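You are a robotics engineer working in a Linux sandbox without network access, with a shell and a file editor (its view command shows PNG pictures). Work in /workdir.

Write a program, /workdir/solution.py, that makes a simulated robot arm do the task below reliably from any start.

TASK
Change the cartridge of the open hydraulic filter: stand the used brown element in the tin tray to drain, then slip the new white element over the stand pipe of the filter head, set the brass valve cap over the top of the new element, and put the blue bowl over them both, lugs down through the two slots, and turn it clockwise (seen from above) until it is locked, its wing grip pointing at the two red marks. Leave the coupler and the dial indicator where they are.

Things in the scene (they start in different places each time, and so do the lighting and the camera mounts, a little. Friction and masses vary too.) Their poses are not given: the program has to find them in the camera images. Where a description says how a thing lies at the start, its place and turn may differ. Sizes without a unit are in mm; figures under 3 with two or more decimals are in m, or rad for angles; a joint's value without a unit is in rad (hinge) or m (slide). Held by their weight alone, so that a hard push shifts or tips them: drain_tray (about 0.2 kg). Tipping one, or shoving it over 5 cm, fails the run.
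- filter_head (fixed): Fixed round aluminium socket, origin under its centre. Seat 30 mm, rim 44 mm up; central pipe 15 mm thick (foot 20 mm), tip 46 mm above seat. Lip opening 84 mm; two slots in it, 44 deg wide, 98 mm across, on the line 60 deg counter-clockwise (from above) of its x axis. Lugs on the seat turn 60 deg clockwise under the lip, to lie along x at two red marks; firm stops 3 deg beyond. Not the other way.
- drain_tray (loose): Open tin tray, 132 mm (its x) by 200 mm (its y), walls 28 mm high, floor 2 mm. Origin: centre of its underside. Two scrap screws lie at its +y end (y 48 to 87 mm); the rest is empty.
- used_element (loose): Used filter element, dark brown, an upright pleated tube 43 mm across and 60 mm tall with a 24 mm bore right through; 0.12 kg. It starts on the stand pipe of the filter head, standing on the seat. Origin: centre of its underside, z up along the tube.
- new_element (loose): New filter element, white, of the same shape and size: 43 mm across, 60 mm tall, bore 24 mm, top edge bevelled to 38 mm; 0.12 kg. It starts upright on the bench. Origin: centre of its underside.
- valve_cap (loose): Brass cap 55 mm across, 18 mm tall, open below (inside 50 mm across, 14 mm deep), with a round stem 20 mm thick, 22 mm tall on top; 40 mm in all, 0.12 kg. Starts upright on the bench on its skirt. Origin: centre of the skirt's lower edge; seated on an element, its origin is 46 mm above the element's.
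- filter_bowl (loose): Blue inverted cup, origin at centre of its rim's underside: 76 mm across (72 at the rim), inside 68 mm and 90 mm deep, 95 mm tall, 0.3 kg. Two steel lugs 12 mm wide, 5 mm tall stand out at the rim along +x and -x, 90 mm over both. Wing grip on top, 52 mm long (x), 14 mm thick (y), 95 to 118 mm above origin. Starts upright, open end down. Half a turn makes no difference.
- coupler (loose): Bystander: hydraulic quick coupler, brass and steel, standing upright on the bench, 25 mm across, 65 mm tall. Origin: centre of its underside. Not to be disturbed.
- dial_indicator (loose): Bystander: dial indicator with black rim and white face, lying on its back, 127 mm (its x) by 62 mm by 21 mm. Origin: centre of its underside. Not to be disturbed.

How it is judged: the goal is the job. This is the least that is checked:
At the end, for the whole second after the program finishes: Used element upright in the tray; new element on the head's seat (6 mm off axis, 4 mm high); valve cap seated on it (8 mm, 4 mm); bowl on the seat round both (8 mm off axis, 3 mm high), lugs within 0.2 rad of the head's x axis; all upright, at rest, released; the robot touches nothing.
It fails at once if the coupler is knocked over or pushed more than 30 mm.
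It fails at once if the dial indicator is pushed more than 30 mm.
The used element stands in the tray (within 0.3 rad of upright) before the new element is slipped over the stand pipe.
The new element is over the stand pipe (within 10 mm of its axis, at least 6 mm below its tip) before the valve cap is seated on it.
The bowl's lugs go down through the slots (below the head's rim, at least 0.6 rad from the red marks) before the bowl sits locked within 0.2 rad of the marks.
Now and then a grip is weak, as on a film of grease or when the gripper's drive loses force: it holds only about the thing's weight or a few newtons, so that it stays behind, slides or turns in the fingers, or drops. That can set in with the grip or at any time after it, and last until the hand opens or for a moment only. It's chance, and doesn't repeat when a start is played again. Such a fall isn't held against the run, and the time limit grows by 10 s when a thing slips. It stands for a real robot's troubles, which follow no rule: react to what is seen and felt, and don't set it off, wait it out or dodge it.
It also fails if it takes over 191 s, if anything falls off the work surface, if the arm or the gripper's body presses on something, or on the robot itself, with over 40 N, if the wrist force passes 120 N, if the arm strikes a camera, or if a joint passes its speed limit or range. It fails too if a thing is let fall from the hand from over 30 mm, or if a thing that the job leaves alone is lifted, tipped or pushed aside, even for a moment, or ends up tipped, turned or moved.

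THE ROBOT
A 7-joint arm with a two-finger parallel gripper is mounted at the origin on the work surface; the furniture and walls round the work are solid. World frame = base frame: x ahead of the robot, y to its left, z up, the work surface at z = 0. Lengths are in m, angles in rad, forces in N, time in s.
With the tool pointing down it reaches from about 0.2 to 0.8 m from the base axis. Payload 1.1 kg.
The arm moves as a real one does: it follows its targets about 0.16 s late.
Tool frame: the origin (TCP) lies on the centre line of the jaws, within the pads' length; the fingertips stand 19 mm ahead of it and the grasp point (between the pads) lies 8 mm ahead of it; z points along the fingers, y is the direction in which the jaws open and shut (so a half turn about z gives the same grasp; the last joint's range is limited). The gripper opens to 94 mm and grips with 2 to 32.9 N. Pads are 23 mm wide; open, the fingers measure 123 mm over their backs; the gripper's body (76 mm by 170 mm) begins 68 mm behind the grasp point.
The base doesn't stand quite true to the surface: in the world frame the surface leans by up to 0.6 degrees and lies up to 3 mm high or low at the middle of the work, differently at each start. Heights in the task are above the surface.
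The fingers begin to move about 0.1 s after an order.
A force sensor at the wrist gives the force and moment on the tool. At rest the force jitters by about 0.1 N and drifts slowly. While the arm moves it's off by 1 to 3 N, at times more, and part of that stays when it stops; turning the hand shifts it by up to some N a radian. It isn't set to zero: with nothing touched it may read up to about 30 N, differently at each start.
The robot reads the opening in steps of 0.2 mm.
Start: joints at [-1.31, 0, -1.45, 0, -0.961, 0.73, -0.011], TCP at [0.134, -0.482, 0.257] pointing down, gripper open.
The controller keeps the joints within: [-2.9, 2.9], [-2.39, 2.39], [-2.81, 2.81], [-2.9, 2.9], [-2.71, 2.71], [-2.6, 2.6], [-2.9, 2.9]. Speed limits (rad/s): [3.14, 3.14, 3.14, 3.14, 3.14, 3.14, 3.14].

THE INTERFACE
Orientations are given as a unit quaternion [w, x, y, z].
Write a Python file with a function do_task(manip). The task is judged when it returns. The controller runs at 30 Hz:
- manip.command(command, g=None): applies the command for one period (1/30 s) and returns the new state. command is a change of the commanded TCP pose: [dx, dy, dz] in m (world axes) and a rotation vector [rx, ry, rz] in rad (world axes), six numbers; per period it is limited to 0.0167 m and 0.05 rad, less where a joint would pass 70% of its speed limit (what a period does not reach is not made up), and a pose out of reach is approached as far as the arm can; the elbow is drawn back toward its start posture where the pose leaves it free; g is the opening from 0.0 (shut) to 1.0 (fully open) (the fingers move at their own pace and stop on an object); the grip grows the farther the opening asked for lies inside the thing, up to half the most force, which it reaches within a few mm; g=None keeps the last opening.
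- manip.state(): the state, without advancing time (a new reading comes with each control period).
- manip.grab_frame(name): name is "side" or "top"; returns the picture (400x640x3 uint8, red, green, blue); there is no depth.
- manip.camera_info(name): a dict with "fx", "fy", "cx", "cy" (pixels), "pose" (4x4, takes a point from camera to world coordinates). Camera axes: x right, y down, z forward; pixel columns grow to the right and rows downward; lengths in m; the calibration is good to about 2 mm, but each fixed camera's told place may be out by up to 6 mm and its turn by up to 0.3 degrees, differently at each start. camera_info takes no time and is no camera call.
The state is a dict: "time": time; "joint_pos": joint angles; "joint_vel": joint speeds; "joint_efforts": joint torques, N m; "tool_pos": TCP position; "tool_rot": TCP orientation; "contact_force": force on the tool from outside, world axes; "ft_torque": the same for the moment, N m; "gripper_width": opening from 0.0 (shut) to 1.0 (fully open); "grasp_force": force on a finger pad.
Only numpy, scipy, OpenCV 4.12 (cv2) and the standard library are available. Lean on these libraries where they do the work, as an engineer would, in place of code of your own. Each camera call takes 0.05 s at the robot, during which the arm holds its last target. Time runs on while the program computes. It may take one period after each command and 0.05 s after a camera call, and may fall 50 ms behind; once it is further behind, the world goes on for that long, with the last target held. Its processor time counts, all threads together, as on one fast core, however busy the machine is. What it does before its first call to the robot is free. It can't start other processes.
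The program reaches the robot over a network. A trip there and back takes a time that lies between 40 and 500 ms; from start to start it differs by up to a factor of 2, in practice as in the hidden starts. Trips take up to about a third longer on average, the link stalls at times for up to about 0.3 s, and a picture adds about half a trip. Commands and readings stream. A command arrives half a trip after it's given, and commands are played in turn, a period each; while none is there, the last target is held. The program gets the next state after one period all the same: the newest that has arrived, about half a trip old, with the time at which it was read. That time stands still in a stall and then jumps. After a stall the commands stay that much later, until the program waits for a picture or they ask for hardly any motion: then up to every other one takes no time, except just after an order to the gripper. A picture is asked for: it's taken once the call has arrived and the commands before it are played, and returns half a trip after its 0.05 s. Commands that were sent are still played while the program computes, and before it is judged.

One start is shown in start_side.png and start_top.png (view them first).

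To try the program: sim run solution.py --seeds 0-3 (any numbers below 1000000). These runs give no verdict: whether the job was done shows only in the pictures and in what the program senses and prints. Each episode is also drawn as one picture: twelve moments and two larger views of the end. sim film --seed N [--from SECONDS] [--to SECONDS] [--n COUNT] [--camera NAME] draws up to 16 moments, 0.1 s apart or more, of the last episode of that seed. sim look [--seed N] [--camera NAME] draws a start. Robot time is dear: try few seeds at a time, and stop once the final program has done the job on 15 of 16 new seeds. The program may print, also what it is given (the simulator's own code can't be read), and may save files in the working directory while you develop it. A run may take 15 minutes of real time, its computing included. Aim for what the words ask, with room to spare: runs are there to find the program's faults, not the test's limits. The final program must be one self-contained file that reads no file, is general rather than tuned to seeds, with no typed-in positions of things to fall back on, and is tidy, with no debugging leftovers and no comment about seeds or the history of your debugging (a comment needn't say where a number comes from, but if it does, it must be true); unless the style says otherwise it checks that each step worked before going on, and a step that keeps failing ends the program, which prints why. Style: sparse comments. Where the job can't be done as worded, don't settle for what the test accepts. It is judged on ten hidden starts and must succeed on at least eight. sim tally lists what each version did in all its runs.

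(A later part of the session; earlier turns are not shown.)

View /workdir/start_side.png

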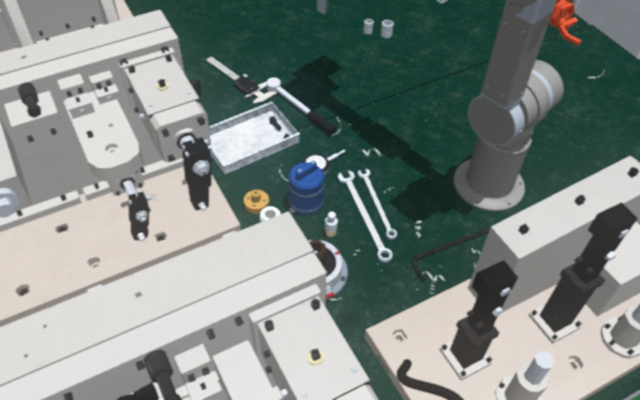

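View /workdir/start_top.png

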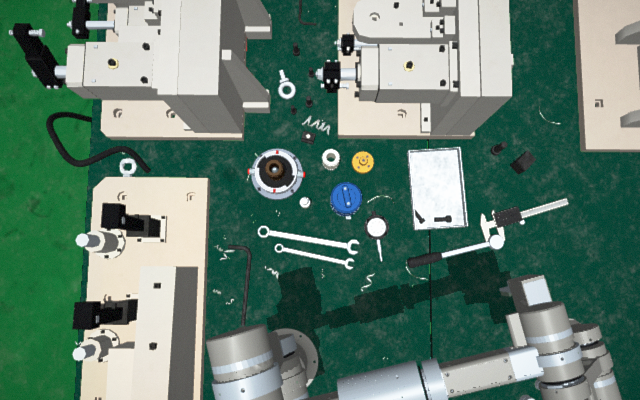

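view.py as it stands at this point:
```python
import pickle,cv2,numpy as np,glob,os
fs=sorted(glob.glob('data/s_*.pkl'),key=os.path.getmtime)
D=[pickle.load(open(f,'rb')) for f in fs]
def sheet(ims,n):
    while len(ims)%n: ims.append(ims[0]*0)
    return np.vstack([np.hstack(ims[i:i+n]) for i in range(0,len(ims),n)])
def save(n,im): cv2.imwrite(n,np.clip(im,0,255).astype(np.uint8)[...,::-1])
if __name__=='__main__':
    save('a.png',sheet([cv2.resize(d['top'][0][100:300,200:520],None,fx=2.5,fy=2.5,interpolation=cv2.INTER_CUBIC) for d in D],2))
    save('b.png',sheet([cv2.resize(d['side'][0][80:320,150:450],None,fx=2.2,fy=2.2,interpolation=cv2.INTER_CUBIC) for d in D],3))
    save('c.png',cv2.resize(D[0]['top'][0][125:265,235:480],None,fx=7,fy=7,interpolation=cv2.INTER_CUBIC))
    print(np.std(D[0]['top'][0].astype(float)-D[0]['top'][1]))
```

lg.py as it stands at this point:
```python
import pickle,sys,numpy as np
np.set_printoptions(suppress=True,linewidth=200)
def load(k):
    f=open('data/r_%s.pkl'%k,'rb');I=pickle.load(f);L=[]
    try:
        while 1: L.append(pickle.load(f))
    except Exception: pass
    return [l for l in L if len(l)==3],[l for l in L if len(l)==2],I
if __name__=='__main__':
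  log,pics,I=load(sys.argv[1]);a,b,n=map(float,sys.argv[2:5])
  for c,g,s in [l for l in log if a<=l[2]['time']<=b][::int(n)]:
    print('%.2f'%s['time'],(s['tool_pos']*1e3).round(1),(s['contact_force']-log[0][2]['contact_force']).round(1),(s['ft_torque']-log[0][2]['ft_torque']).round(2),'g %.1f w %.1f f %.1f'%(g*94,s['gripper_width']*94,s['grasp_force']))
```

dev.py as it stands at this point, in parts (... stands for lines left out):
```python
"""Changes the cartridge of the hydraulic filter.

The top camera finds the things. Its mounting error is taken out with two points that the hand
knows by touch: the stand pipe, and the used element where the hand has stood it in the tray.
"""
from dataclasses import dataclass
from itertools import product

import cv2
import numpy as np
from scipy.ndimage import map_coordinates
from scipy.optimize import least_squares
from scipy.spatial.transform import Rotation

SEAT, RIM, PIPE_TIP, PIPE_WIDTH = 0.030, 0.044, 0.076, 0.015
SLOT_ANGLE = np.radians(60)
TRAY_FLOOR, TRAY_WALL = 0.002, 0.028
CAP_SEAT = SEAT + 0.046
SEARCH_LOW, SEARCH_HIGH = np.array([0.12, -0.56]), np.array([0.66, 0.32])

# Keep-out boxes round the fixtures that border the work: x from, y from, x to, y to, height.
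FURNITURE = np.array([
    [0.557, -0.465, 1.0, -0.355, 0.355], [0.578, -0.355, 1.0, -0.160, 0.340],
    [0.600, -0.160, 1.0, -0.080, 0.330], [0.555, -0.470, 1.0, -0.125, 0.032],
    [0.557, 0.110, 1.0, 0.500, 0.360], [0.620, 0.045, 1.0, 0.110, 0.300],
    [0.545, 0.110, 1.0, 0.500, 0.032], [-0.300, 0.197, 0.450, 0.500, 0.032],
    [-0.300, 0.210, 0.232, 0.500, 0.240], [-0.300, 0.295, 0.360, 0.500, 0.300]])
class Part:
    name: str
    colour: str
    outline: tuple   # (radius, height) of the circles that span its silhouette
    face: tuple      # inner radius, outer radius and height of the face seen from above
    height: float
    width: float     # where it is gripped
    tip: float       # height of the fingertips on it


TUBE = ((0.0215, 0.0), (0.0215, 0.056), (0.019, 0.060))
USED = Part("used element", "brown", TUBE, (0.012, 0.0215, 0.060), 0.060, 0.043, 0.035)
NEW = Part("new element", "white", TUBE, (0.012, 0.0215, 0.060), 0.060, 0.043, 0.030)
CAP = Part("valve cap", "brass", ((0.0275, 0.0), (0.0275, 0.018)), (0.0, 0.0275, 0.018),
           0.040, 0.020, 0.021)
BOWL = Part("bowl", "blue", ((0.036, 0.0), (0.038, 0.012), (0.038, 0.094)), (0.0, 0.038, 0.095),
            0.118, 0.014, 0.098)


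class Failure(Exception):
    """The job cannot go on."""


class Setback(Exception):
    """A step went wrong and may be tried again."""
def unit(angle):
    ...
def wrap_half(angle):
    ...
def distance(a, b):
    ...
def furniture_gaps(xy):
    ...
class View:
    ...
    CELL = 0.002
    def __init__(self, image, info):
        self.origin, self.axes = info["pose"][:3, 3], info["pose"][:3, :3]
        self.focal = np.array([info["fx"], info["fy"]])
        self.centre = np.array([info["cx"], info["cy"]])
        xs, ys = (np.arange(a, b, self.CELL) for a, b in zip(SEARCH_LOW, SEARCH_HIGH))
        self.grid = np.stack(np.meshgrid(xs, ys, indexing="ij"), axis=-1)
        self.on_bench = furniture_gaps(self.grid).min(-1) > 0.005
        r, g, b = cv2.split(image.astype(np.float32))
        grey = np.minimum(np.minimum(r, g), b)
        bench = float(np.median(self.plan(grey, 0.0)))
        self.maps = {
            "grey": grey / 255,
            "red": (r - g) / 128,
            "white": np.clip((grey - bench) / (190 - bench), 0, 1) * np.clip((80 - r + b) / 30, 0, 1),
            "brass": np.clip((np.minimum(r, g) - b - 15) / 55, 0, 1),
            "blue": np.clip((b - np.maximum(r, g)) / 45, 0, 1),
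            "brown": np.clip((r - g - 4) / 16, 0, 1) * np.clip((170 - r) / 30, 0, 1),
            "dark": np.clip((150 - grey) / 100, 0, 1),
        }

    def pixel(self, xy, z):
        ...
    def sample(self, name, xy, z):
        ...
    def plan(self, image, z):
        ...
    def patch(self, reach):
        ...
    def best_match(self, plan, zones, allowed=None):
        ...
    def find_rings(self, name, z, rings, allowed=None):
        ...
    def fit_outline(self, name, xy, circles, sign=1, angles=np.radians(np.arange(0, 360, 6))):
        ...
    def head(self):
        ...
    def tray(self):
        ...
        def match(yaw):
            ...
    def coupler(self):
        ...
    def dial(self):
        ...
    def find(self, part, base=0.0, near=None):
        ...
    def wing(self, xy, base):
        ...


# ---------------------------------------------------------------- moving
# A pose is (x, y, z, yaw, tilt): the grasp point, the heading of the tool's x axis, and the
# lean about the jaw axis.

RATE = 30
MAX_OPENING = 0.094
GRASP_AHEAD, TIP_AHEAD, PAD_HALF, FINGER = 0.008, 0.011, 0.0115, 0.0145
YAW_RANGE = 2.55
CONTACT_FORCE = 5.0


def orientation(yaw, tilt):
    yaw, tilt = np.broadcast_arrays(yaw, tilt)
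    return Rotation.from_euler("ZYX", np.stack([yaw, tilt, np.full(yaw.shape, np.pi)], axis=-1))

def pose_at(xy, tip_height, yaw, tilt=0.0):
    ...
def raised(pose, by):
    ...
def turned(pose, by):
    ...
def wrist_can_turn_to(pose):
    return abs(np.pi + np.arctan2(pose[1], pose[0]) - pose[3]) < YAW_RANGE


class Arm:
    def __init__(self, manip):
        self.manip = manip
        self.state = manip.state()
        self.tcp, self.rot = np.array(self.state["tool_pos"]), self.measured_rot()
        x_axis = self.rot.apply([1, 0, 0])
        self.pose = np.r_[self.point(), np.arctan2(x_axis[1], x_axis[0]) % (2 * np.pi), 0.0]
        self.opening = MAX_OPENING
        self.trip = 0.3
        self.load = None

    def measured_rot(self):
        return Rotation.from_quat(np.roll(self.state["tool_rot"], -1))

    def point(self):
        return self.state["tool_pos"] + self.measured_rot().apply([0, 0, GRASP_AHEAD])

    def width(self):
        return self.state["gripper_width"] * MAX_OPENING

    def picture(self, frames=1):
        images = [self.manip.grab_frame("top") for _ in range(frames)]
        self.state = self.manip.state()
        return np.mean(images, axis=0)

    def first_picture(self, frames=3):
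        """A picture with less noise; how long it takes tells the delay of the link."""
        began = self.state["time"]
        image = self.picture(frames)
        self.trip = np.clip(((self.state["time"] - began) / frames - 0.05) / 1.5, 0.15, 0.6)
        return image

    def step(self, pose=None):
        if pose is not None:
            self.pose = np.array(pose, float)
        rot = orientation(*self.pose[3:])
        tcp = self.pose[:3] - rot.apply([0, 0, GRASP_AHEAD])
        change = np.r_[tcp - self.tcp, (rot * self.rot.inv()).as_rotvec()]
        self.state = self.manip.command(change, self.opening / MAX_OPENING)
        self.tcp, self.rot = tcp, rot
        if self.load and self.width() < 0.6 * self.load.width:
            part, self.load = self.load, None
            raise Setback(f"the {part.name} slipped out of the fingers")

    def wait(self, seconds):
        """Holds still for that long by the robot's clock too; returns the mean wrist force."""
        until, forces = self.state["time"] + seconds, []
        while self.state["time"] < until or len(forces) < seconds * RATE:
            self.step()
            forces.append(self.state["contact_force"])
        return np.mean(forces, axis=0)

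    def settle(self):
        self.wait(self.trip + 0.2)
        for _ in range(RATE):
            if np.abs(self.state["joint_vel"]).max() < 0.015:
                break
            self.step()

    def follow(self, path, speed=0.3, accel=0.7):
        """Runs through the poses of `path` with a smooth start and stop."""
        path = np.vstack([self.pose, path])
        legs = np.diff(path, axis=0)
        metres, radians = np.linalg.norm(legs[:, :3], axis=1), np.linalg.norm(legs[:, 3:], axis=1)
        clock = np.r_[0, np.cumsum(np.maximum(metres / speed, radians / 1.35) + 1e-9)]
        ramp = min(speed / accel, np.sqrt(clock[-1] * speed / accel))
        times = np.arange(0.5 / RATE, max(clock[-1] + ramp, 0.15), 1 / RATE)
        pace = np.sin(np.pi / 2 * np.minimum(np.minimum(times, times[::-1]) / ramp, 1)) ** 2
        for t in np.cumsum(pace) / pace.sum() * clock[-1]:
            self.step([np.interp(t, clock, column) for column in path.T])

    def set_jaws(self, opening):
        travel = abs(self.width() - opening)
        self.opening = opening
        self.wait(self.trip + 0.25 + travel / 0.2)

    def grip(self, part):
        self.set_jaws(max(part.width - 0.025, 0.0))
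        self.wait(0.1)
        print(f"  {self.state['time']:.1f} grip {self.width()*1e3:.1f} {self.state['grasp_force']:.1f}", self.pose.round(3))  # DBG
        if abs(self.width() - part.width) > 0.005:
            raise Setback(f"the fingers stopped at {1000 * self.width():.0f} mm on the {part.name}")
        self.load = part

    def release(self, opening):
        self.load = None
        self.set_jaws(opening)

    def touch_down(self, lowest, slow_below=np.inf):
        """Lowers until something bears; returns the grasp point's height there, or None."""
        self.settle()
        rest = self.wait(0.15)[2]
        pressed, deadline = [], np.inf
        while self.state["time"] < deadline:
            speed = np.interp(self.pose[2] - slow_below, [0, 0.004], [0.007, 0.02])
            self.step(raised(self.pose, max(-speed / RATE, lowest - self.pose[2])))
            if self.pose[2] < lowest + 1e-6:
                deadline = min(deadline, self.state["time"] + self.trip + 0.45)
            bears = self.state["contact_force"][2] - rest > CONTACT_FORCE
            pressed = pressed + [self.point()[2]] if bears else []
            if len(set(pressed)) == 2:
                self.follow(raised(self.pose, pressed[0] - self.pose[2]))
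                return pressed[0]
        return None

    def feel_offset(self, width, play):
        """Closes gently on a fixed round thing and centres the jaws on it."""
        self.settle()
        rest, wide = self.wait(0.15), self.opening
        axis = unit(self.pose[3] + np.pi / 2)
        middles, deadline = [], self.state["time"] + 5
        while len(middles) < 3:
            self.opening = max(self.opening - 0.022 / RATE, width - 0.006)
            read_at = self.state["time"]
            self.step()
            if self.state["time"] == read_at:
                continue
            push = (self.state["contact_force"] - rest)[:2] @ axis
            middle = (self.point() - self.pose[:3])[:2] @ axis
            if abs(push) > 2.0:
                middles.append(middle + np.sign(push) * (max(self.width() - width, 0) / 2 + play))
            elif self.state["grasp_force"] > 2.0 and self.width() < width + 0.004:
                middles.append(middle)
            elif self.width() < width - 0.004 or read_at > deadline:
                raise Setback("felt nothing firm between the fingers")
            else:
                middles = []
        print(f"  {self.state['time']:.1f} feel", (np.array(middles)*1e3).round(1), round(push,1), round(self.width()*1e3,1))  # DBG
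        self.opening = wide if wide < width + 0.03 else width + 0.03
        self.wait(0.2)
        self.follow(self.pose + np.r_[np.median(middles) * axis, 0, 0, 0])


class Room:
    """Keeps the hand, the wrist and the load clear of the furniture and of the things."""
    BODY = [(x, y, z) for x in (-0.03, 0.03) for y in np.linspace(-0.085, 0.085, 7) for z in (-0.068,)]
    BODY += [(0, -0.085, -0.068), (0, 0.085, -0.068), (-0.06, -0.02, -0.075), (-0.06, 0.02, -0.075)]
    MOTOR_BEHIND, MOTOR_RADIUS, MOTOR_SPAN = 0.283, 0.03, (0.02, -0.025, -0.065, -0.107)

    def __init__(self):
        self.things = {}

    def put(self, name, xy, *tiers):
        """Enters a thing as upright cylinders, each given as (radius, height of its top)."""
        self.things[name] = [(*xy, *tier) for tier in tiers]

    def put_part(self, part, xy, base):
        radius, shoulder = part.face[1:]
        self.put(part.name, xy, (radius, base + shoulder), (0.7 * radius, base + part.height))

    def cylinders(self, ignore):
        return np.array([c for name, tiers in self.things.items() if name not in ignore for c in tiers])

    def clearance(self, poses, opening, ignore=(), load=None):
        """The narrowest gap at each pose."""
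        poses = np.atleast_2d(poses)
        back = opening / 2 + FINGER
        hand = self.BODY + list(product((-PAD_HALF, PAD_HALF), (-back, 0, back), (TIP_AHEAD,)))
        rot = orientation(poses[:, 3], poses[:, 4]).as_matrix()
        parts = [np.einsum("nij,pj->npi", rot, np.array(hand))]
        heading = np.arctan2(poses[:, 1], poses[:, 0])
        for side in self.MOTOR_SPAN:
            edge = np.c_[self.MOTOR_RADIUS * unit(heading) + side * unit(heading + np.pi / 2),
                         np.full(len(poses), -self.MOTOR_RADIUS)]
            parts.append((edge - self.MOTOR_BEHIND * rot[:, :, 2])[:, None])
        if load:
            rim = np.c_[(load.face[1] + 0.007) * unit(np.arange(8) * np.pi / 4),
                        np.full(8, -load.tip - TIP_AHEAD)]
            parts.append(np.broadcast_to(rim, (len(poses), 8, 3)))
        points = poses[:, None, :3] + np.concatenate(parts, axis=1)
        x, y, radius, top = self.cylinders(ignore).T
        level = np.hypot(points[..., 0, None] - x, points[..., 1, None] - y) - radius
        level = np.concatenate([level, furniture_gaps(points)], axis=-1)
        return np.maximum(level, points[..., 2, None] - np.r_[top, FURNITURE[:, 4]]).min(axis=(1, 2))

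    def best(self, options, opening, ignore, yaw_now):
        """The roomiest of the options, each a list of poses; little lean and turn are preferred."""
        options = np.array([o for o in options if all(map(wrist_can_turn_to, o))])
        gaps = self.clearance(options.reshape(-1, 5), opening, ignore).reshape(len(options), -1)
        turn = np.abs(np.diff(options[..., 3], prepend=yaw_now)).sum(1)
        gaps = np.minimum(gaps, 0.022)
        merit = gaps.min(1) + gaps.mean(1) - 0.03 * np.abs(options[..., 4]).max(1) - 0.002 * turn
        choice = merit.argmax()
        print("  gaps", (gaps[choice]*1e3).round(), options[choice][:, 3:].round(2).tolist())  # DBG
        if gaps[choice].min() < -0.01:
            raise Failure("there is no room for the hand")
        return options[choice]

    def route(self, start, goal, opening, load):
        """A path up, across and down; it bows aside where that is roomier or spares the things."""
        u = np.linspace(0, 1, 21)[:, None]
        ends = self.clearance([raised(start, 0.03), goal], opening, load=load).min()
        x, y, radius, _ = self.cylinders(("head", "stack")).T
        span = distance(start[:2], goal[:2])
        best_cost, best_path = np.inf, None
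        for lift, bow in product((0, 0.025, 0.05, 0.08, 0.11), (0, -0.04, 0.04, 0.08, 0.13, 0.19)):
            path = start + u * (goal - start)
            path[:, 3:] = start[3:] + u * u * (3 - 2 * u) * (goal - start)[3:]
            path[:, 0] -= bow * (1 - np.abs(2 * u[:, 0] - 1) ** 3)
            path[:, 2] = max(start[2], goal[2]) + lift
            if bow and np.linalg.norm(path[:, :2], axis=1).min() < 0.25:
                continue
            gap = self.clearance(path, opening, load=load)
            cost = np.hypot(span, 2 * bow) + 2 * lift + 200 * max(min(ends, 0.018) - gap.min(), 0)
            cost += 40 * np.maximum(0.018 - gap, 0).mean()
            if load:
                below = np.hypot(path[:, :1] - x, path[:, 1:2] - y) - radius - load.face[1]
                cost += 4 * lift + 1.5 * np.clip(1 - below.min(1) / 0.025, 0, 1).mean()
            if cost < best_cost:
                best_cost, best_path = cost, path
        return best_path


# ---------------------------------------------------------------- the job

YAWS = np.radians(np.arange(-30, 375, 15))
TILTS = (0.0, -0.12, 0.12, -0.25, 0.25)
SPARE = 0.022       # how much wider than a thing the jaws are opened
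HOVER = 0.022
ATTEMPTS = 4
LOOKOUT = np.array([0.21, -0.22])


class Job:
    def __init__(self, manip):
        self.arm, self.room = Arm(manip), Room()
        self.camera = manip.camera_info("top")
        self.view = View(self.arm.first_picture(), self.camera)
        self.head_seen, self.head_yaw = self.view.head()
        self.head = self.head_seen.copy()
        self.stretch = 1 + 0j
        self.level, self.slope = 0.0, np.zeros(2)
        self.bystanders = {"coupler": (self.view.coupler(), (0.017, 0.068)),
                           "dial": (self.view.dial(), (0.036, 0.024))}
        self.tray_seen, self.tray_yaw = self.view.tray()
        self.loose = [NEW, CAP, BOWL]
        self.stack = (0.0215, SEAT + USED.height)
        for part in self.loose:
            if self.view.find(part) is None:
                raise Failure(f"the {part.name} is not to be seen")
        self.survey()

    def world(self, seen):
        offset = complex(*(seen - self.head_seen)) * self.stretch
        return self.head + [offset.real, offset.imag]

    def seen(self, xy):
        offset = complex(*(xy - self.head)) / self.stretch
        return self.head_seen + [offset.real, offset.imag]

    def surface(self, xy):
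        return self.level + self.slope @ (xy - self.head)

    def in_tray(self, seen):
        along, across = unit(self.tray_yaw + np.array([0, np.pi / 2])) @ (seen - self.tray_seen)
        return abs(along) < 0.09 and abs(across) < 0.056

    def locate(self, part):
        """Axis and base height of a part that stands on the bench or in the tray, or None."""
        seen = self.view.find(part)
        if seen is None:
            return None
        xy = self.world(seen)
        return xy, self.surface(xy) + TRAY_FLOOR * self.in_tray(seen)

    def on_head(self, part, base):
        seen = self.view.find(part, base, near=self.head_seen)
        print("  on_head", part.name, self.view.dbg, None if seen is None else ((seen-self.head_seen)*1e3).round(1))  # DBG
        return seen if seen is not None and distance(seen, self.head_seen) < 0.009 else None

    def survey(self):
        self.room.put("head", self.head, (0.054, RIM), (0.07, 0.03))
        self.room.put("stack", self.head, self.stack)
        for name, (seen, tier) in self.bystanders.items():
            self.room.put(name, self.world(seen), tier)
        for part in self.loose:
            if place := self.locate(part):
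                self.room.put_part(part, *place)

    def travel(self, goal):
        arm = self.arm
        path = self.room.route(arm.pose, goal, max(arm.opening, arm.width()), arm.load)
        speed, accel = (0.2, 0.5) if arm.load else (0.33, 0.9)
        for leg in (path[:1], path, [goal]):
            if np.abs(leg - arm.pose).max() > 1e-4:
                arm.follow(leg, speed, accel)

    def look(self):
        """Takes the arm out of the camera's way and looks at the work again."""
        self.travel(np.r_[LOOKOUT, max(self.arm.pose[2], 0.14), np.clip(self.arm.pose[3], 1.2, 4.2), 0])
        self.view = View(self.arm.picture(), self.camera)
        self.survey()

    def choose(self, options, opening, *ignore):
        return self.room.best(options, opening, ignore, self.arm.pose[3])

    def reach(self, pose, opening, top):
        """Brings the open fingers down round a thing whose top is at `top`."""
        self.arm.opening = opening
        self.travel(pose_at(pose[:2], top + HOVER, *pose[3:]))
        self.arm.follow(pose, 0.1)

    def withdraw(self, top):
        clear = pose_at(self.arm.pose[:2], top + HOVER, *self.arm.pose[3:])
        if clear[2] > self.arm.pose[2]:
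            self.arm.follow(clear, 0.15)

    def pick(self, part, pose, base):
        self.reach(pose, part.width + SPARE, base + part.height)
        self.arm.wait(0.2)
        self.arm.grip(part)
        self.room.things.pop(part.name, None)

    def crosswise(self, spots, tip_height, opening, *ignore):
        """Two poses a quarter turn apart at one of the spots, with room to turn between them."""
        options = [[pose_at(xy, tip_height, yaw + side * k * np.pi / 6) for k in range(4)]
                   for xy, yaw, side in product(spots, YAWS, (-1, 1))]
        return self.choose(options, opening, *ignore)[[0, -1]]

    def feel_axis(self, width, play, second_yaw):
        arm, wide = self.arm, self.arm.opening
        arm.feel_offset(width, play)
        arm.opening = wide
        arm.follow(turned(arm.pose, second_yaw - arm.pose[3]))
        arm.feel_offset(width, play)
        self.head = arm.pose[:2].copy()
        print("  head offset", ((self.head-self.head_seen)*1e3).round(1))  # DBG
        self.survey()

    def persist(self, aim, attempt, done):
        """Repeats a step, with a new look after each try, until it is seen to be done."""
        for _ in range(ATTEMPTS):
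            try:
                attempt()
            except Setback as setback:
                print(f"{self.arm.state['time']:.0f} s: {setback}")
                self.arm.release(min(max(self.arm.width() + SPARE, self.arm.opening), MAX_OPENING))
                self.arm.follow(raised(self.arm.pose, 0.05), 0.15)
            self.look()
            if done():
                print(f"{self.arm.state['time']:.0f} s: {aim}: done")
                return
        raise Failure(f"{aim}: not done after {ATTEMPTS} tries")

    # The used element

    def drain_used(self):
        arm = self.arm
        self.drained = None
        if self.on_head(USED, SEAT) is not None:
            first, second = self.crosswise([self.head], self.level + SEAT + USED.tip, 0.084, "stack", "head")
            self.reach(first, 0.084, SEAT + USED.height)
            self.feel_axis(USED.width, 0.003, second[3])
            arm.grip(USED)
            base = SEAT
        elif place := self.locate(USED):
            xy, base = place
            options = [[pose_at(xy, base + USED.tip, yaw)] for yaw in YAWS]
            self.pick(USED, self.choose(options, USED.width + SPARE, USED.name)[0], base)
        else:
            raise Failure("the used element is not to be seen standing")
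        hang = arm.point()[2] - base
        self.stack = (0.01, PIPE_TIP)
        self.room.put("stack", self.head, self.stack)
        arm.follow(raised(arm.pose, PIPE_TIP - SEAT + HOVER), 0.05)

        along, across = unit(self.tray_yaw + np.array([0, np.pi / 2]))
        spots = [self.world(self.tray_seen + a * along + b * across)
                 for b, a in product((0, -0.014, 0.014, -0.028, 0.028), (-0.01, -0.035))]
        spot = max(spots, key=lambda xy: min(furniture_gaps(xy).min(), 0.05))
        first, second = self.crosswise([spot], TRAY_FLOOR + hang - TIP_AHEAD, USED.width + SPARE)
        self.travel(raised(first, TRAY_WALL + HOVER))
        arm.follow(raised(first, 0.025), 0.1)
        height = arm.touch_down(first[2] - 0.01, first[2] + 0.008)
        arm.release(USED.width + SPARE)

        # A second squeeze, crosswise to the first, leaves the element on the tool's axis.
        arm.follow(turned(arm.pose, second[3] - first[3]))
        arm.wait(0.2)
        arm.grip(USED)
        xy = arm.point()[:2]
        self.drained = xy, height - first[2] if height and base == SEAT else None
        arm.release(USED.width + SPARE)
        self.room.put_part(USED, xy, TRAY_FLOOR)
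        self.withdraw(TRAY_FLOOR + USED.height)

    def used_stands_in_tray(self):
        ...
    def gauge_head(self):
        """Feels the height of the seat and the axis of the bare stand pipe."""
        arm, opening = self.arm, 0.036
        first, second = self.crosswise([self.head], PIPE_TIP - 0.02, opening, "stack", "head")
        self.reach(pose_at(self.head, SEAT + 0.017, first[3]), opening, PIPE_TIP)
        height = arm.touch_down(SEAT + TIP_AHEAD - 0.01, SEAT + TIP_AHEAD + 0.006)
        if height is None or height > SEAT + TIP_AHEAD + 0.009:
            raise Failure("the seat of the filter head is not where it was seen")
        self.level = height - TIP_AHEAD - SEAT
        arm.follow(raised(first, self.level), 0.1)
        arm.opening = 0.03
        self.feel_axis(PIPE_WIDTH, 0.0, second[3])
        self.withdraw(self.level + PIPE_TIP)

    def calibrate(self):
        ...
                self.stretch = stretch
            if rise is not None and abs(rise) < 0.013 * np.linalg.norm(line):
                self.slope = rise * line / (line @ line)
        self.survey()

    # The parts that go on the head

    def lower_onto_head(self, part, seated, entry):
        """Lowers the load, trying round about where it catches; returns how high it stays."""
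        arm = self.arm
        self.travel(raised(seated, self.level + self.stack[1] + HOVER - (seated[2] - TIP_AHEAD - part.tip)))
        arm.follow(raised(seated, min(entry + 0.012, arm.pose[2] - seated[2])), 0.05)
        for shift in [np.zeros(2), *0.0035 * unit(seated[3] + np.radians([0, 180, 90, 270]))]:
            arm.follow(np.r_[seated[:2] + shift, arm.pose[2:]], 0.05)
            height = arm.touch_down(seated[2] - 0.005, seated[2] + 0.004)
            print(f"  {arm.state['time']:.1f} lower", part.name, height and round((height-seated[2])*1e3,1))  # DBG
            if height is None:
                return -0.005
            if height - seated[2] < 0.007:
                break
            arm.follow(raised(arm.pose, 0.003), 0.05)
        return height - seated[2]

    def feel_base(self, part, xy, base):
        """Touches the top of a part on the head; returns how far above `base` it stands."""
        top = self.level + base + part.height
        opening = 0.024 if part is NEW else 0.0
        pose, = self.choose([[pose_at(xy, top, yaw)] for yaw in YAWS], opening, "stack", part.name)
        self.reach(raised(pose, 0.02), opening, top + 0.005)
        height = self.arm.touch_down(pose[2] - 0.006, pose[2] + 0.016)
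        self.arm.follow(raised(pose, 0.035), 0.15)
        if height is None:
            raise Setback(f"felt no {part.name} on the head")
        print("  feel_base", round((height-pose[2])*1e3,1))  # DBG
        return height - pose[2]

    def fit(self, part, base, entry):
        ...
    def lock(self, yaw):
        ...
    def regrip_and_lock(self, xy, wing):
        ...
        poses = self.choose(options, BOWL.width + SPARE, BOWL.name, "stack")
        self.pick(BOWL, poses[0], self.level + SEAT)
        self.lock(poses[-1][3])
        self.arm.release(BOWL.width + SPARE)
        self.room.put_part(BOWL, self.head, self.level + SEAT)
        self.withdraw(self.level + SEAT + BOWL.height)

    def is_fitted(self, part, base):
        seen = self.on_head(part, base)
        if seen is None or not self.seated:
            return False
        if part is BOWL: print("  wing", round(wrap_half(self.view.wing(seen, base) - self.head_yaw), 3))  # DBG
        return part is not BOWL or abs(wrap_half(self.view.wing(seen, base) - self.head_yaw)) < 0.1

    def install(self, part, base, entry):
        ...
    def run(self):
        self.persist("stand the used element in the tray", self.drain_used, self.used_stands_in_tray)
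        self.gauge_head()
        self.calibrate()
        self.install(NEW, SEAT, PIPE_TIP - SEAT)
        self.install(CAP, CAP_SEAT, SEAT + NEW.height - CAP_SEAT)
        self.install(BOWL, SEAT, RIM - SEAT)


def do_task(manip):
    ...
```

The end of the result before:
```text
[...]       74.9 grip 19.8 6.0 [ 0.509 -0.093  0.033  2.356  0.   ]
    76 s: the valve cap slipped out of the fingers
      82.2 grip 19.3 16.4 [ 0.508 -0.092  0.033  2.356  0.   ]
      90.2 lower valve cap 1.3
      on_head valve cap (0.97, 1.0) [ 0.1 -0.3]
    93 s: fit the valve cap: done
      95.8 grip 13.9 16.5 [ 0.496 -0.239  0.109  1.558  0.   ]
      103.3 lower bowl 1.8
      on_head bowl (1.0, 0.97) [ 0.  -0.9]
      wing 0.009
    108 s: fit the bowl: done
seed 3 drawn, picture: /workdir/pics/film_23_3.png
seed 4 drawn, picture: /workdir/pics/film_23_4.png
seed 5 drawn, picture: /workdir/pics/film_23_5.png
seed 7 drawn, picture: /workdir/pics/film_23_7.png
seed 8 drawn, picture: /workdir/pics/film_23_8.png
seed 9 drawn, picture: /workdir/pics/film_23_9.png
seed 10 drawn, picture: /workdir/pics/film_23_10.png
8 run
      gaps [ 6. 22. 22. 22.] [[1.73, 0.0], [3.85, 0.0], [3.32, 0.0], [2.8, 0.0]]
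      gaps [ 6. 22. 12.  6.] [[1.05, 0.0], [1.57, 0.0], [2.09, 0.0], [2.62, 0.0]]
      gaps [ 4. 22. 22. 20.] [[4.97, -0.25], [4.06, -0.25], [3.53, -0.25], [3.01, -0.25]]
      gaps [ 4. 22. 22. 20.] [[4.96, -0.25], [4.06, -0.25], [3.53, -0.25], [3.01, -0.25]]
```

```bash
cd /workdir; cat > tb.py <<'E'
from view import *
from dev import *
for s,im,I in pickle.load(open('data/set.pkl','rb')):
    v=View(im,I);h,_=v.head()
    for i,c in enumerate('RGB'): v.maps[c]=im[...,i].astype(float)
    P=h+.0165*unit(np.arange(0,6.28,.2))
    print(s,[int(v.sample(c,P,.09).mean()) for c in 'RGB'],np.median(im[230:330,230:480].reshape(-1,3),0).astype(int),end=' | ' if s%3<2 else '\n')
E
python3 tb.py; python3 lg.py 0.24929 43.7 52.7 8;  python3 lg.py 0.23090 71.6 74 4
```

```text
0 [107, 79, 54] [24 76 59] | 1 [91, 64, 40] [23 74 57] | 2 [90, 65, 42] [23 71 56]
3 [120, 95, 73] [22 71 57] | 4 [127, 94, 64] [26 89 69] | 5 [143, 109, 81] [22 82 63]
6 [146, 118, 94] [43 90 75] | 7 [123, 93, 66] [22 79 62] | 8 [139, 104, 74] [23 81 61]
9 [146, 115, 87] [26 84 66] | 10 [127, 100, 77] [36 77 63] | 11 [92, 66, 43] [23 74 59]
12 [143, 115, 90] [24 81 64] | 13 [124, 103, 82] [36 77 63] | 14 [101, 73, 50] [23 77 60]
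15 [132, 104, 79] [40 86 69] | 16 [131, 101, 72] [25 83 65] | 17 [130, 102, 77] [44 84 66]
18 [111, 84, 60] [22 72 56] | 19 [109, 86, 66] [33 77 62] | 20 [99, 73, 48] [39 84 69]
21 [120, 97, 77] [36 84 69] | 22 [137, 102, 74] [25 85 66] | 23 [95, 68, 44] [27 80 62]
24 [141, 107, 79] [31 89 71] | 25 [95, 71, 51] [40 81 66] | 26 [112, 87, 65] [32 80 66]
27 [119, 91, 64] [24 80 62] | 28 [138, 111, 89] [24 80 65] | 29 [108, 80, 55] [22 74 57]
30 [113, 88, 64] [31 78 64] | 31 [165, 138, 109] [25 82 64] | 32 [116, 87, 60] [22 87 70]
33 [116, 87, 59] [25 90 73] | 34 [137, 111, 85] [44 88 70] | 35 [126, 104, 84] [40 83 68]
36 [126, 97, 70] [39 89 71] | 37 [116, 86, 57] [25 86 67] | 38 [123, 95, 69] [40 91 75]
39 [126, 95, 69] [23 83 66] | 40 [135, 111, 88] [39 80 66] | 41 [122, 95, 74] [41 80 66]
42 [140, 115, 92] [44 89 74] | 43 [145, 111, 82] [23 78 59] | 44 [101, 71, 46] [25 77 61]
45 [92, 67, 43] [24 74 58] | 46 [127, 95, 67] [33 83 64] | 47 [118, 90, 66] [22 78 63]
43.73 [486.4   4.3  51.3] [ 0.  -0.1 -0. ] [-0.08  0.11 -0.15] g 18.0 w 56.6 f 0.0
43.99 [486.4   4.3  51.3] [ 0.2 -0.8 -0.2] [-0.16  0.13 -0.17] g 18.0 w 42.5 f 5.7
44.26 [486.2   4.3  51. ] [ 0.5 -0.5  0.3] [-0.12  0.04 -0.14] g 18.0 w 42.5 f 3.6
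44.52 [486.2   4.3  50.9] [ 0.5 -0.2  0.2] [-0.13  0.04 -0.15] g 18.0 w 42.5 f 3.6
44.79 [482.    4.6  54.8] [ 0.9  0.2 -0.1] [-0.08  0.11 -0.16] g 18.0 w 42.5 f 3.6
45.06 [485.6   4.8  68.9] [ 0.5  0.  -1.4] [-0.1   0.08 -0.15] g 18.0 w 42.2 f 16.4
45.33 [485.    4.7  86.7] [-0.4 -0.  -2.3] [-0.07  0.08 -0.16] g 18.0 w 42.2 f 16.4
45.59 [487.4   4.8 133.9] [ 0.7  0.2 -0.9] [-0.08  0.11 -0.15] g 18.0 w 42.2 f 16.4
45.86 [485.9   4.7 147.2] [ 0.   0.1 -1.8] [-0.08  0.12 -0.13] g 18.0 w 42.2 f 16.4
46.12 [468.4   2.  150.5] [ 1.2 -0.3 -2.2] [-0.05  0.09 -0.14] g 18.0 w 42.2 f 16.4
46.39 [421.6 -15.1 151. ] [ 0.7  0.3 -0.6] [-0.09  0.12 -0.13] g 18.0 w 42.2 f 16.4
46.66 [373.3 -37.3 151.1] [ 0.6 -0.  -1.4] [-0.09  0.1  -0.16] g 18.0 w 42.2 f 16.4
46.92 [328.2 -65.2 151.1] [ 0.9 -0.3 -0.9] [-0.08  0.12 -0.16] g 18.0 w 42.2 f 16.4
47.19 [ 290.7 -102.   151.1] [ 0.3  1.2 -1.4] [-0.08  0.11 -0.14] g 18.0 w 42.2 f 16.4
47.45 [ 266.  -146.4  150.7] [0.2 0.3 0. ] [-0.13  0.05 -0.16] g 18.0 w 42.2 f 16.4
47.73 [ 251.4 -197.8  148.6] [-0.6  0.1 -1. ] [-0.09  0.1  -0.14] g 18.0 w 42.2 f 16.4
47.99 [ 251.  -250.1  149.1] [-0.9 -1.3 -0.9] [-0.08  0.14 -0.16] g 18.0 w 42.2 f 16.4
48.26 [ 274.7 -296.   149.5] [ 1.  -0.3 -1.2] [-0.1   0.1  -0.15] g 18.0 w 42.2 f 16.4
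48.52 [ 312.2 -332.3  149.9] [ 0.3  0.4 -0.8] [-0.09  0.12 -0.15] g 18.0 w 42.2 f 16.4
48.79 [ 358.9 -357.2  150.3] [ 0.9 -0.1 -2.5] [-0.07  0.11 -0.16] g 18.0 w 42.2 f 16.4
49.06 [ 394.5 -371.9  149.9] [ 0.7  0.5 -0.8] [-0.1   0.08 -0.14] g 18.0 w 42.2 f 16.4
49.33 [ 401.7 -374.6  145.2] [-0.1  0.2 -1.2] [-0.07  0.12 -0.15] g 18.0 w 42.2 f 16.4
49.59 [ 404.1 -376.4  140.8] [ 0.1  0.2 -0.8] [-0.08  0.1  -0.16] g 18.0 w 42.2 f 16.4
49.86 [ 403.1 -375.4  138.4] [-0.   0.4 -1.3] [-0.11  0.11 -0.16] g 18.0 w 42.2 f 16.4
50.12 [ 403.  -375.3  138. ] [ 0.   0.5 -1.7] [-0.1   0.1  -0.15] g 18.0 w 42.2 f 16.4
50.39 [ 402.7 -374.9  135.3] [-0.3  0.3 -1.4] [-0.07  0.12 -0.16] g 18.0 w 42.2 f 16.4
50.66 [ 402.8 -375.   130. ] [ 0.   0.4 -1.1] [-0.1   0.09 -0.15] g 18.0 w 42.2 f 16.4
50.92 [ 402.5 -375.4  124.7] [ 0.2  0.2 -1.6] [-0.07  0.09 -0.17] g 18.0 w 42.2 f 16.4
51.19 [ 402.5 -375.4  119.4] [ 0.3 -0.2 -1.9] [-0.09  0.08 -0.16] g 18.0 w 42.2 f 16.4
51.45 [ 402.6 -375.4  114.2] [ 0.6  0.1 -1.3] [-0.11  0.09 -0.16] g 18.0 w 42.2 f 16.4
51.73 [ 402.6 -375.4  108.7] [-0.1  0.1 -1.3] [-0.1   0.09 -0.14] g 18.0 w 42.2 f 16.4
51.99 [ 402.5 -375.4  103.4] [ 0.3 -0.1 -1.6] [-0.08  0.09 -0.16] g 18.0 w 42.2 f 16.4
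52.26 [ 402.6 -375.4   98. ] [ 0.8  0.  -1.3] [-0.07  0.12 -0.16] g 18.0 w 42.2 f 16.4
52.52 [ 402.6 -375.5   94.1] [-1.9  1.5  8.5] [ 0.23  0.58 -0.16] g 18.0 w 42.2 f 16.5
71.63 [ 495.  -164.5  119.5] [0.9 2.  0.4] [ 0.22  0.13 -0.04] g 0.0 w 13.9 f 16.4
71.77 [ 495.  -164.5  119.5] [ 1.3  1.9 -0.3] [ 0.25  0.   -0.01] g 0.0 w 13.9 f 16.5
71.90 [ 495.1 -164.5  119.5] [ 1.3  2.2 -0.4] [ 0.29  0.07 -0.04] g 0.0 w 13.9 f 16.5
72.03 [ 495.2 -164.6  119.3] [1.2 2.8 1.1] [ 0.2   0.07 -0.03] g 0.0 w 13.9 f 16.5
72.17 [ 495.2 -164.6  119.1] [1.2 2.2 1.1] [ 0.2   0.07 -0.02] g 0.0 w 13.9 f 16.5
72.29 [ 494.8 -164.5  119. ] [2.2 1.9 1.2] [ 0.15 -0.2   0.03] g 0.0 w 13.9 f 16.5
72.43 [ 490.6 -164.2  119.3] [ 1.1  1.9 -2.6] [ 0.34 -0.   -0.04] g 0.0 w 13.9 f 16.4
72.57 [ 491.4 -164.7  126.5] [ 0.6  2.  -2.3] [ 0.28  0.08 -0.02] g 0.0 w 13.9 f 16.4
72.70 [ 493.4 -165.3  135. ] [ 1.2  2.2 -1.4] [ 0.28  0.06 -0.03] g 0.0 w 12.2 f 16.4
72.83 [ 494.7 -165.7  139.8] [ 1.7  1.7 -0.3] [ 0.27 -0.03 -0.02] g 29.6 w 1.0 f 0.0
72.97 [ 493.7 -165.3  147.5] [ 1.   2.2 -1.1] [ 0.28 -0.02 -0.01] g 29.6 w 0.5 f 0.0
73.10 [ 494.8 -165.2  165.2] [ 1.1  1.9 -0.1] [ 0.26 -0.01 -0.02] g 29.6 w 1.2 f 0.0
73.23 [ 495.7 -165.   173.2] [ 1.3  2.2 -0.4] [ 0.23 -0.   -0.01] g 29.6 w 22.5 f 0.0
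73.37 [ 494.7 -164.2  173.1] [ 0.9  1.8 -0.2] [ 0.26  0.   -0.03] g 29.6 w 29.0 f 0.0
73.50 [ 494.6 -164.2  173.1] [ 1.1  1.8 -0.5] [ 0.23 -0.01 -0.  ] g 29.6 w 29.5 f 0.0
73.63 [ 494.5 -164.2  173.1] [ 1.1  1.8 -0.5] [ 0.25  0.02 -0.01] g 29.6 w 29.5 f 0.0
73.77 [ 494.2 -164.2  173.7] [ 1.2  2.1 -0.6] [ 0.27  0.01 -0.01] g 29.6 w 29.5 f 0.0
73.89 [ 493.8 -163.9  181.8] [ 1.5  1.6 -0.7] [ 0.27  0.   -0.  ] g 29.6 w 29.5 f 0.0
```

```bash
cd /workdir; python3 - <<'E'
s=open('dev.py').read()
def rep(a,b):
    global s
    assert s.count(a)==1,(s.count(a),a); s=s.replace(a,b)
def between(a,b,new):
    global s
    i=s.index(a);j=s.index(b,i);s=s[:i]+new+s[j:]
rep('from dataclasses import dataclass','from dataclasses import dataclass, replace')
rep('''    tip: float       # height of the fingertips on it
''','''    tip: float       # height of the fingertips on it

    @property
    def opening(self):
        return min(self.width + SPARE, MAX_OPENING)

    @property
    def slack(self):
        """A little more than it can slide down in the fingers without falling."""
        return self.height - self.tip + 0.003
''')
rep('MAX_OPENING = 0.094\n','')
rep('SPARE = 0.022       # how much wider than a thing the jaws are opened\n','')
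rep('CAP_SEAT = SEAT + 0.046\n','CAP_SEAT = SEAT + 0.046\nMAX_OPENING = 0.094\nSPARE = 0.022    # how much wider than a thing the jaws are opened\n')
rep('''0.118, 0.014, 0.098)
''','''0.118, 0.014, 0.098)
BOWL_BY_WALL = replace(BOWL, height=0.095, width=0.076, tip=0.066)
''')
rep('np.clip((170 - r) / 30, 0, 1)','np.clip(np.minimum(215 - r, 150 - b) / 25, 0, 1)')
rep('CONTACT_FORCE = 5.0','CONTACT_FORCE, FIRM_GRIP = 5.0, 12.0')
between('    def settle(self):','    def follow(','''    def wait_for(self, condition, seconds):
        until = self.state["time"] + seconds
        while not condition() and self.state["time"] < until:
            self.step()

    def settle(self):
        self.wait(self.trip + 0.2)
        self.wait_for(lambda: np.abs(self.state["joint_vel"]).max() < 0.015
                      and distance(self.point(), self.pose[:3]) < 0.002, 1.0)

''')
between('    def set_jaws(','    def touch_down(','''    def grip(self, part):
        """Closes on the part, and takes hold afresh if the grip is felt to be weak."""
        self.settle()
        for tries_left in (2, 1, 0):
            self.opening = max(part.width - 0.025, 0.0)
            self.wait_for(lambda: self.width() < part.width + 0.003, 1.6)
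            self.wait(0.25)
            print(f"  {self.state['time']:.1f} grip {self.width()*1e3:.1f} {self.state['grasp_force']:.1f}", self.pose.round(3))  # DBG
            if abs(self.width() - part.width) > 0.005:
                raise Setback(f"the fingers stopped at {1000 * self.width():.0f} mm on the {part.name}")
            if self.holds_firmly() or not tries_left:
                break
            self.release(part.opening)
        self.load = part

    def holds_firmly(self):
        return self.state["grasp_force"] > FIRM_GRIP

    def release(self, opening):
        self.load, self.opening = None, opening
        self.wait_for(lambda: self.width() > opening - 0.003, 2.0)

    def lift(self, by):
        """Lifts slowly, since the arm swerves when it starts fast."""
        start = self.pose[2]
        self.follow(raised(self.pose, by), 0.045)
        if not self.holds_firmly():
            part = self.load
            self.touch_down(start, start + 0.003)
            raise Setback(f"the grip on the {part.name} went weak")

''')
rep('''            if self.pose[2] < lowest + 1e-6:
                deadline = min(deadline, self.state["time"] + self.trip + 0.45)
''','''            if self.pose[2] < lowest + 1e-6:
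                deadline = min(deadline, self.state["time"] + self.trip + 0.7)
''')
rep('''        self.opening = wide if wide < width + 0.03 else width + 0.03
''','''        self.opening = wide
''')
rep('''        arm, wide = self.arm, self.arm.opening
        arm.feel_offset(width, play)
        arm.opening = wide
''','''        arm = self.arm
        arm.feel_offset(width, play)
''')
rep('np.full(8, -load.tip - TIP_AHEAD)','np.full(8, 0.018 - load.slack - load.tip - TIP_AHEAD)')
rep('''        if gaps[choice].min() < -0.01:
            raise Failure("there is no room for the hand")
        return options[choice]
''','''        return options[choice], gaps[choice].min()
''')
rep('''"""The roomiest of the options, each a list of poses; little lean and turn are preferred."""''','''"""The roomiest of these lists of poses and its gap; little lean and turn are preferred."""''')
rep('''        return self.room.best(options, opening, ignore, self.arm.pose[3])
''','''        poses, gap = self.room.best(options, opening, ignore, self.arm.pose[3])
        if gap < -KEEP_OUT_MARGIN:
            raise Failure("there is no room for the hand")
        return poses
''')
rep('ATTEMPTS = 4\n','ATTEMPTS = 4\nKEEP_OUT_MARGIN = 0.01\n')
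between('    def pick(','    def crosswise(','''    def pick(self, part, pose, top):
        self.reach(pose, part.opening, top)
        self.arm.grip(part)
        self.room.things.pop(part.name, None)

    def leave(self, part, xy, base):
        self.arm.release(self.arm.load.opening)
        self.room.put_part(part, xy, base)
        self.withdraw(base + part.height)

''')
between('    def persist(','    # The used element','''    def persist(self, aim, attempt, seen_done=None):
        """Repeats a step until a new look shows it done or, lacking such a test, it goes through."""
        arm = self.arm
        for _ in range(ATTEMPTS):
            try:
                attempt()
                done = True
            except Setback as setback:
                print(f"{arm.state['time']:.0f} s: {setback}")
                arm.release(min(max(arm.width() + SPARE, arm.opening), MAX_OPENING))
                arm.follow(raised(arm.pose, 0.05), 0.15)
                done = False
            if seen_done:
                self.look()
                done = seen_done()
            if done:
                print(f"{arm.state['time']:.0f} s: {aim}: done")
                return
        raise Failure(f"{aim}: not done after {ATTEMPTS} tries")

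''')
rep('self.pick(USED, self.choose(options, USED.width + SPARE, USED.name)[0], base)','self.room.put_part(USED, xy, base)\n            self.pick(USED, self.choose(options, USED.opening, USED.name)[0], base + USED.height)')
rep('arm.follow(raised(arm.pose, PIPE_TIP - SEAT + HOVER), 0.05)','arm.lift(PIPE_TIP - SEAT if on_pipe else 0.02)\n        arm.follow(raised(arm.pose, USED.slack), 0.08)')
rep('''        if self.on_head(USED, SEAT) is not None:
''','''        on_pipe = self.on_head(USED, SEAT) is not None
        if on_pipe:
''')
rep('height - first[2] if height and base == SEAT else None','(height - first[2] if height and on_pipe else None)')
rep('TRAY_WALL + HOVER','TRAY_WALL + USED.slack');rep('raised(first, 0.025)','raised(first, USED.slack)')
rep('''        arm.wait(0.2)
        arm.grip(USED)''','''        arm.grip(USED)''')
rep('''        arm.release(USED.width + SPARE)
        self.room.put_part(USED, xy, TRAY_FLOOR)
        self.withdraw(TRAY_FLOOR + USED.height)
''','''        self.leave(USED, xy, TRAY_FLOOR)
''')
s=s.replace('USED.width + SPARE','USED.opening')
rep('''        arm.follow(turned(arm.pose, second[3] - first[3]))
''','''        arm.follow(second)
''')
rep('raise Failure("the seat of','raise Setback("the seat of')
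rep('        self.gauge_head()\n','        self.persist("gauge the filter head", self.gauge_head)\n')
between('    def lower_onto_head(','    def feel_base(','''    def lower_onto_head(self, seated, base, entry):
        """Lowers the load, trying round about where it catches; returns how high it stays."""
        arm = self.arm
        self.travel(raised(seated, self.stack[1] - base + arm.load.slack))
        for shift in [np.zeros(2), *0.004 * unit(seated[3] + np.radians([0, 180, 90, 270]))]:
            arm.follow(np.r_[seated[:2] + shift, arm.pose[2:]], 0.05)
            height = arm.touch_down(seated[2] - 0.005, seated[2] + 0.004)
            print(f"  {arm.state['time']:.1f} lower", arm.load.name, height and round((height-seated[2])*1e3,1), '.')  # DBG
            excess = arm.pose[2] - seated[2]
            if height is None or excess < entry - 0.007:
                break
            arm.follow(raised(arm.pose, 0.003), 0.05)
        return excess

''')
between('    def fit(','    def is_fitted(','''    def plan_transfer(self, part, xy, start, base, wing):
        """How to hold the part, and the poses for taking, seating and, if need be, locking it."""
        def options(hold, yaws, turns, shares):
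            return [[pose_at(xy, start + hold.tip, yaw, tilt)]
                    + [pose_at(self.head, self.level + base + hold.tip, yaw + turn - share * SLOT_ANGLE, tilt)
                       for share in shares]
                    for yaw, turn, tilt in product(yaws, turns, TILTS)]

        hold, ignore = part, (part.name, "stack")
        if part is BOWL:
            turns = wrap_half(self.head_yaw + SLOT_ANGLE - wing) + np.pi * np.arange(-1, 2)
            choices = options(hold, wing + HALF_TURNS, turns, (0, 0.5, 1))
            if self.room.best(choices, hold.opening, ignore, self.arm.pose[3])[1] < 0.003:
                hold = BOWL_BY_WALL
                choices = options(hold, YAWS, turns, (0, 0.5, 1))
        else:
            choices = options(hold, YAWS, (0, -0.7, 0.7, -1.4, 1.4), (0,))
        return hold, self.choose(choices, hold.opening, *ignore)

    def fit(self, part, base, entry):
        """Puts a part on the head, its underside at `base`; it engages `entry` above that."""
        if (seen := self.on_head(part, base)) is not None:
            excess = 0.0 if self.seated else self.feel_base(part, self.world(seen), base)
            self.seated = excess < 0.002
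            if self.seated:
                if part is BOWL:
                    self.regrip_and_lock(self.world(seen), self.view.wing(seen, base))
                return
            seen = self.view.find(part, base + excess, near=seen)
            place = None if seen is None else (self.world(seen), self.level + base + excess)
        else:
            place = self.locate(part)
        self.seated = False
        if place is None:
            raise Failure(f"the {part.name} is not to be seen standing")

        xy, start = place
        wing = self.view.wing(self.seen(xy), start) if part is BOWL else None
        hold, poses = self.plan_transfer(part, xy, start, base, wing)
        self.pick(hold, poses[0], start + part.height)
        self.arm.lift(0.02)
        excess = self.lower_onto_head(poses[1], base, entry)
        self.seated = abs(excess) < 0.003
        if part is BOWL and self.seated:
            self.lock(poses[-1][3])
        self.leave(part, self.head, self.level + base + max(excess, 0))

    def lock(self, yaw):
        self.arm.follow(turned(self.arm.pose, yaw - self.arm.pose[3]), turn_rate=0.6)
        self.arm.settle()

    def regrip_and_lock(self, xy, wing):
        seat, left = self.level + SEAT, wrap_half(wing - self.head_yaw)
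        options = [[pose_at(xy, seat + BOWL.tip, yaw - share * left, tilt) for share in (0, 0.5, 1)]
                   for yaw, tilt in product(wing + HALF_TURNS, TILTS)]
        poses = self.choose(options, BOWL.opening, BOWL.name, "stack")
        self.pick(BOWL, poses[0], seat + BOWL.height)
        self.lock(poses[-1][3])
        self.leave(BOWL, self.head, seat)

''')
rep('speed=0.3, accel=0.7):','speed=0.3, accel=0.7, turn_rate=1.35):');rep('radians / 1.35','radians / turn_rate')
open('dev.py','w').write(s)
E
cat > dry.py <<'E'
import pickle,io,contextlib,time,numpy as np,dev
from dev import *
st=pickle.load(open('data/s_0.25111.pkl','rb'))['state']
class M:
    def state(s): return st
    def camera_info(s,n): return I
    def grab_frame(s,n): return im
rt=Room.route;bs=Room.best
def route(s,a,b,o,l):
    p=rt(s,a,b,o,l);G.append('r%d'%min(99,1e3*s.clearance(p,o,load=l).min())+('' if all(abs(np.pi+np.arctan2(q[1],q[0])-q[3])<2.8 for q in p) else 'WRIST'));return p
def best(s,*a):
    p,g=bs(s,*a);G.append('[%d]'%(g*1e3));return p,g
Room.route=route;Room.best=best
def follow(s,p,*a,**k): s.pose=np.atleast_2d(p)[-1].copy()
def td(s,lo,sl): s.pose[2]=lo+(.005 if s.load in(NEW,CAP,BOWL,BOWL_BY_WALL) else .01);return s.pose[2]
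def rel(s,o): s.load=None;s.opening=o
def grip(s,p): s.load=p;s.opening=p.width
Arm.follow=follow;Arm.touch_down=td;Arm.release=rel;Arm.grip=grip;Arm.feel_offset=Arm.settle=lambda *a:None;Arm.holds_firmly=lambda s:True;Arm.width=lambda s:s.opening
pt=Arm.point;Arm.point=lambda s:s.pose[:3] if hasattr(s,'pose') else pt(s)
Job.is_fitted=Job.used_stands_in_tray=Job.calibrate=lambda *a:True
for s,im,I in pickle.load(open('data/set.pkl','rb')):
    G=[];o=io.StringIO()
    with contextlib.redirect_stdout(o): do_task(M())
    print(s,*[g if not(g[0]=='r' and g[1:].isdigit() and int(g[1:])>=15) else '.' for g in G],o.getvalue().splitlines()[-1][-22:])
E
python3 dry.py
```

```text
Traceback (most recent call last):
  File "/workdir/dry.py", line 23, in <module>
    with contextlib.redirect_stdout(o): do_task(M())
                                        ~~~~~~~^^^^^
  File "/workdir/dev.py", line 835, in do_task
    Job(manip).run()
    ~~~~~~~~~~~~~~^^
  File "/workdir/dev.py", line 829, in run
    self.install(BOWL, SEAT, RIM - SEAT)
    ~~~~~~~~~~~~^^^^^^^^^^^^^^^^^^^^^^^^
  File "/workdir/dev.py", line 816, in install
    self.persist(f"fit the {part.name}", lambda: self.fit(part, base, entry),
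    ~~~~~~~~~~~~^^^^^^^^^^^^^^^^^^^^^^^^^^^^^^^^^^^^^^^^^^^^^^^^^^^^^^^^^^^^^
  File "/workdir/dev.py", line 629, in persist
    attempt()
    ~~~~~~~^^
  File "/workdir/dev.py", line 816, in <lambda>
    self.persist(f"fit the {part.name}", lambda: self.fit(part, base, entry),
                                                 ~~~~~~~~^^^^^^^^^^^^^^^^^^^
  File "/workdir/dev.py", line 785, in fit
    hold, poses = self.plan_transfer(part, xy, start, base, wing)
                  ~~~~~~~~~~~~~~~~~~^^^^^^^^^^^^^^^^^^^^^^^^^^^^^
  File "/workdir/dev.py", line 758, in plan_transfer
    choices = options(hold, wing + HALF_TURNS, turns, (0, 0.5, 1))
                                   ^^^^^^^^^^
NameError: name 'HALF_TURNS' is not defined
```

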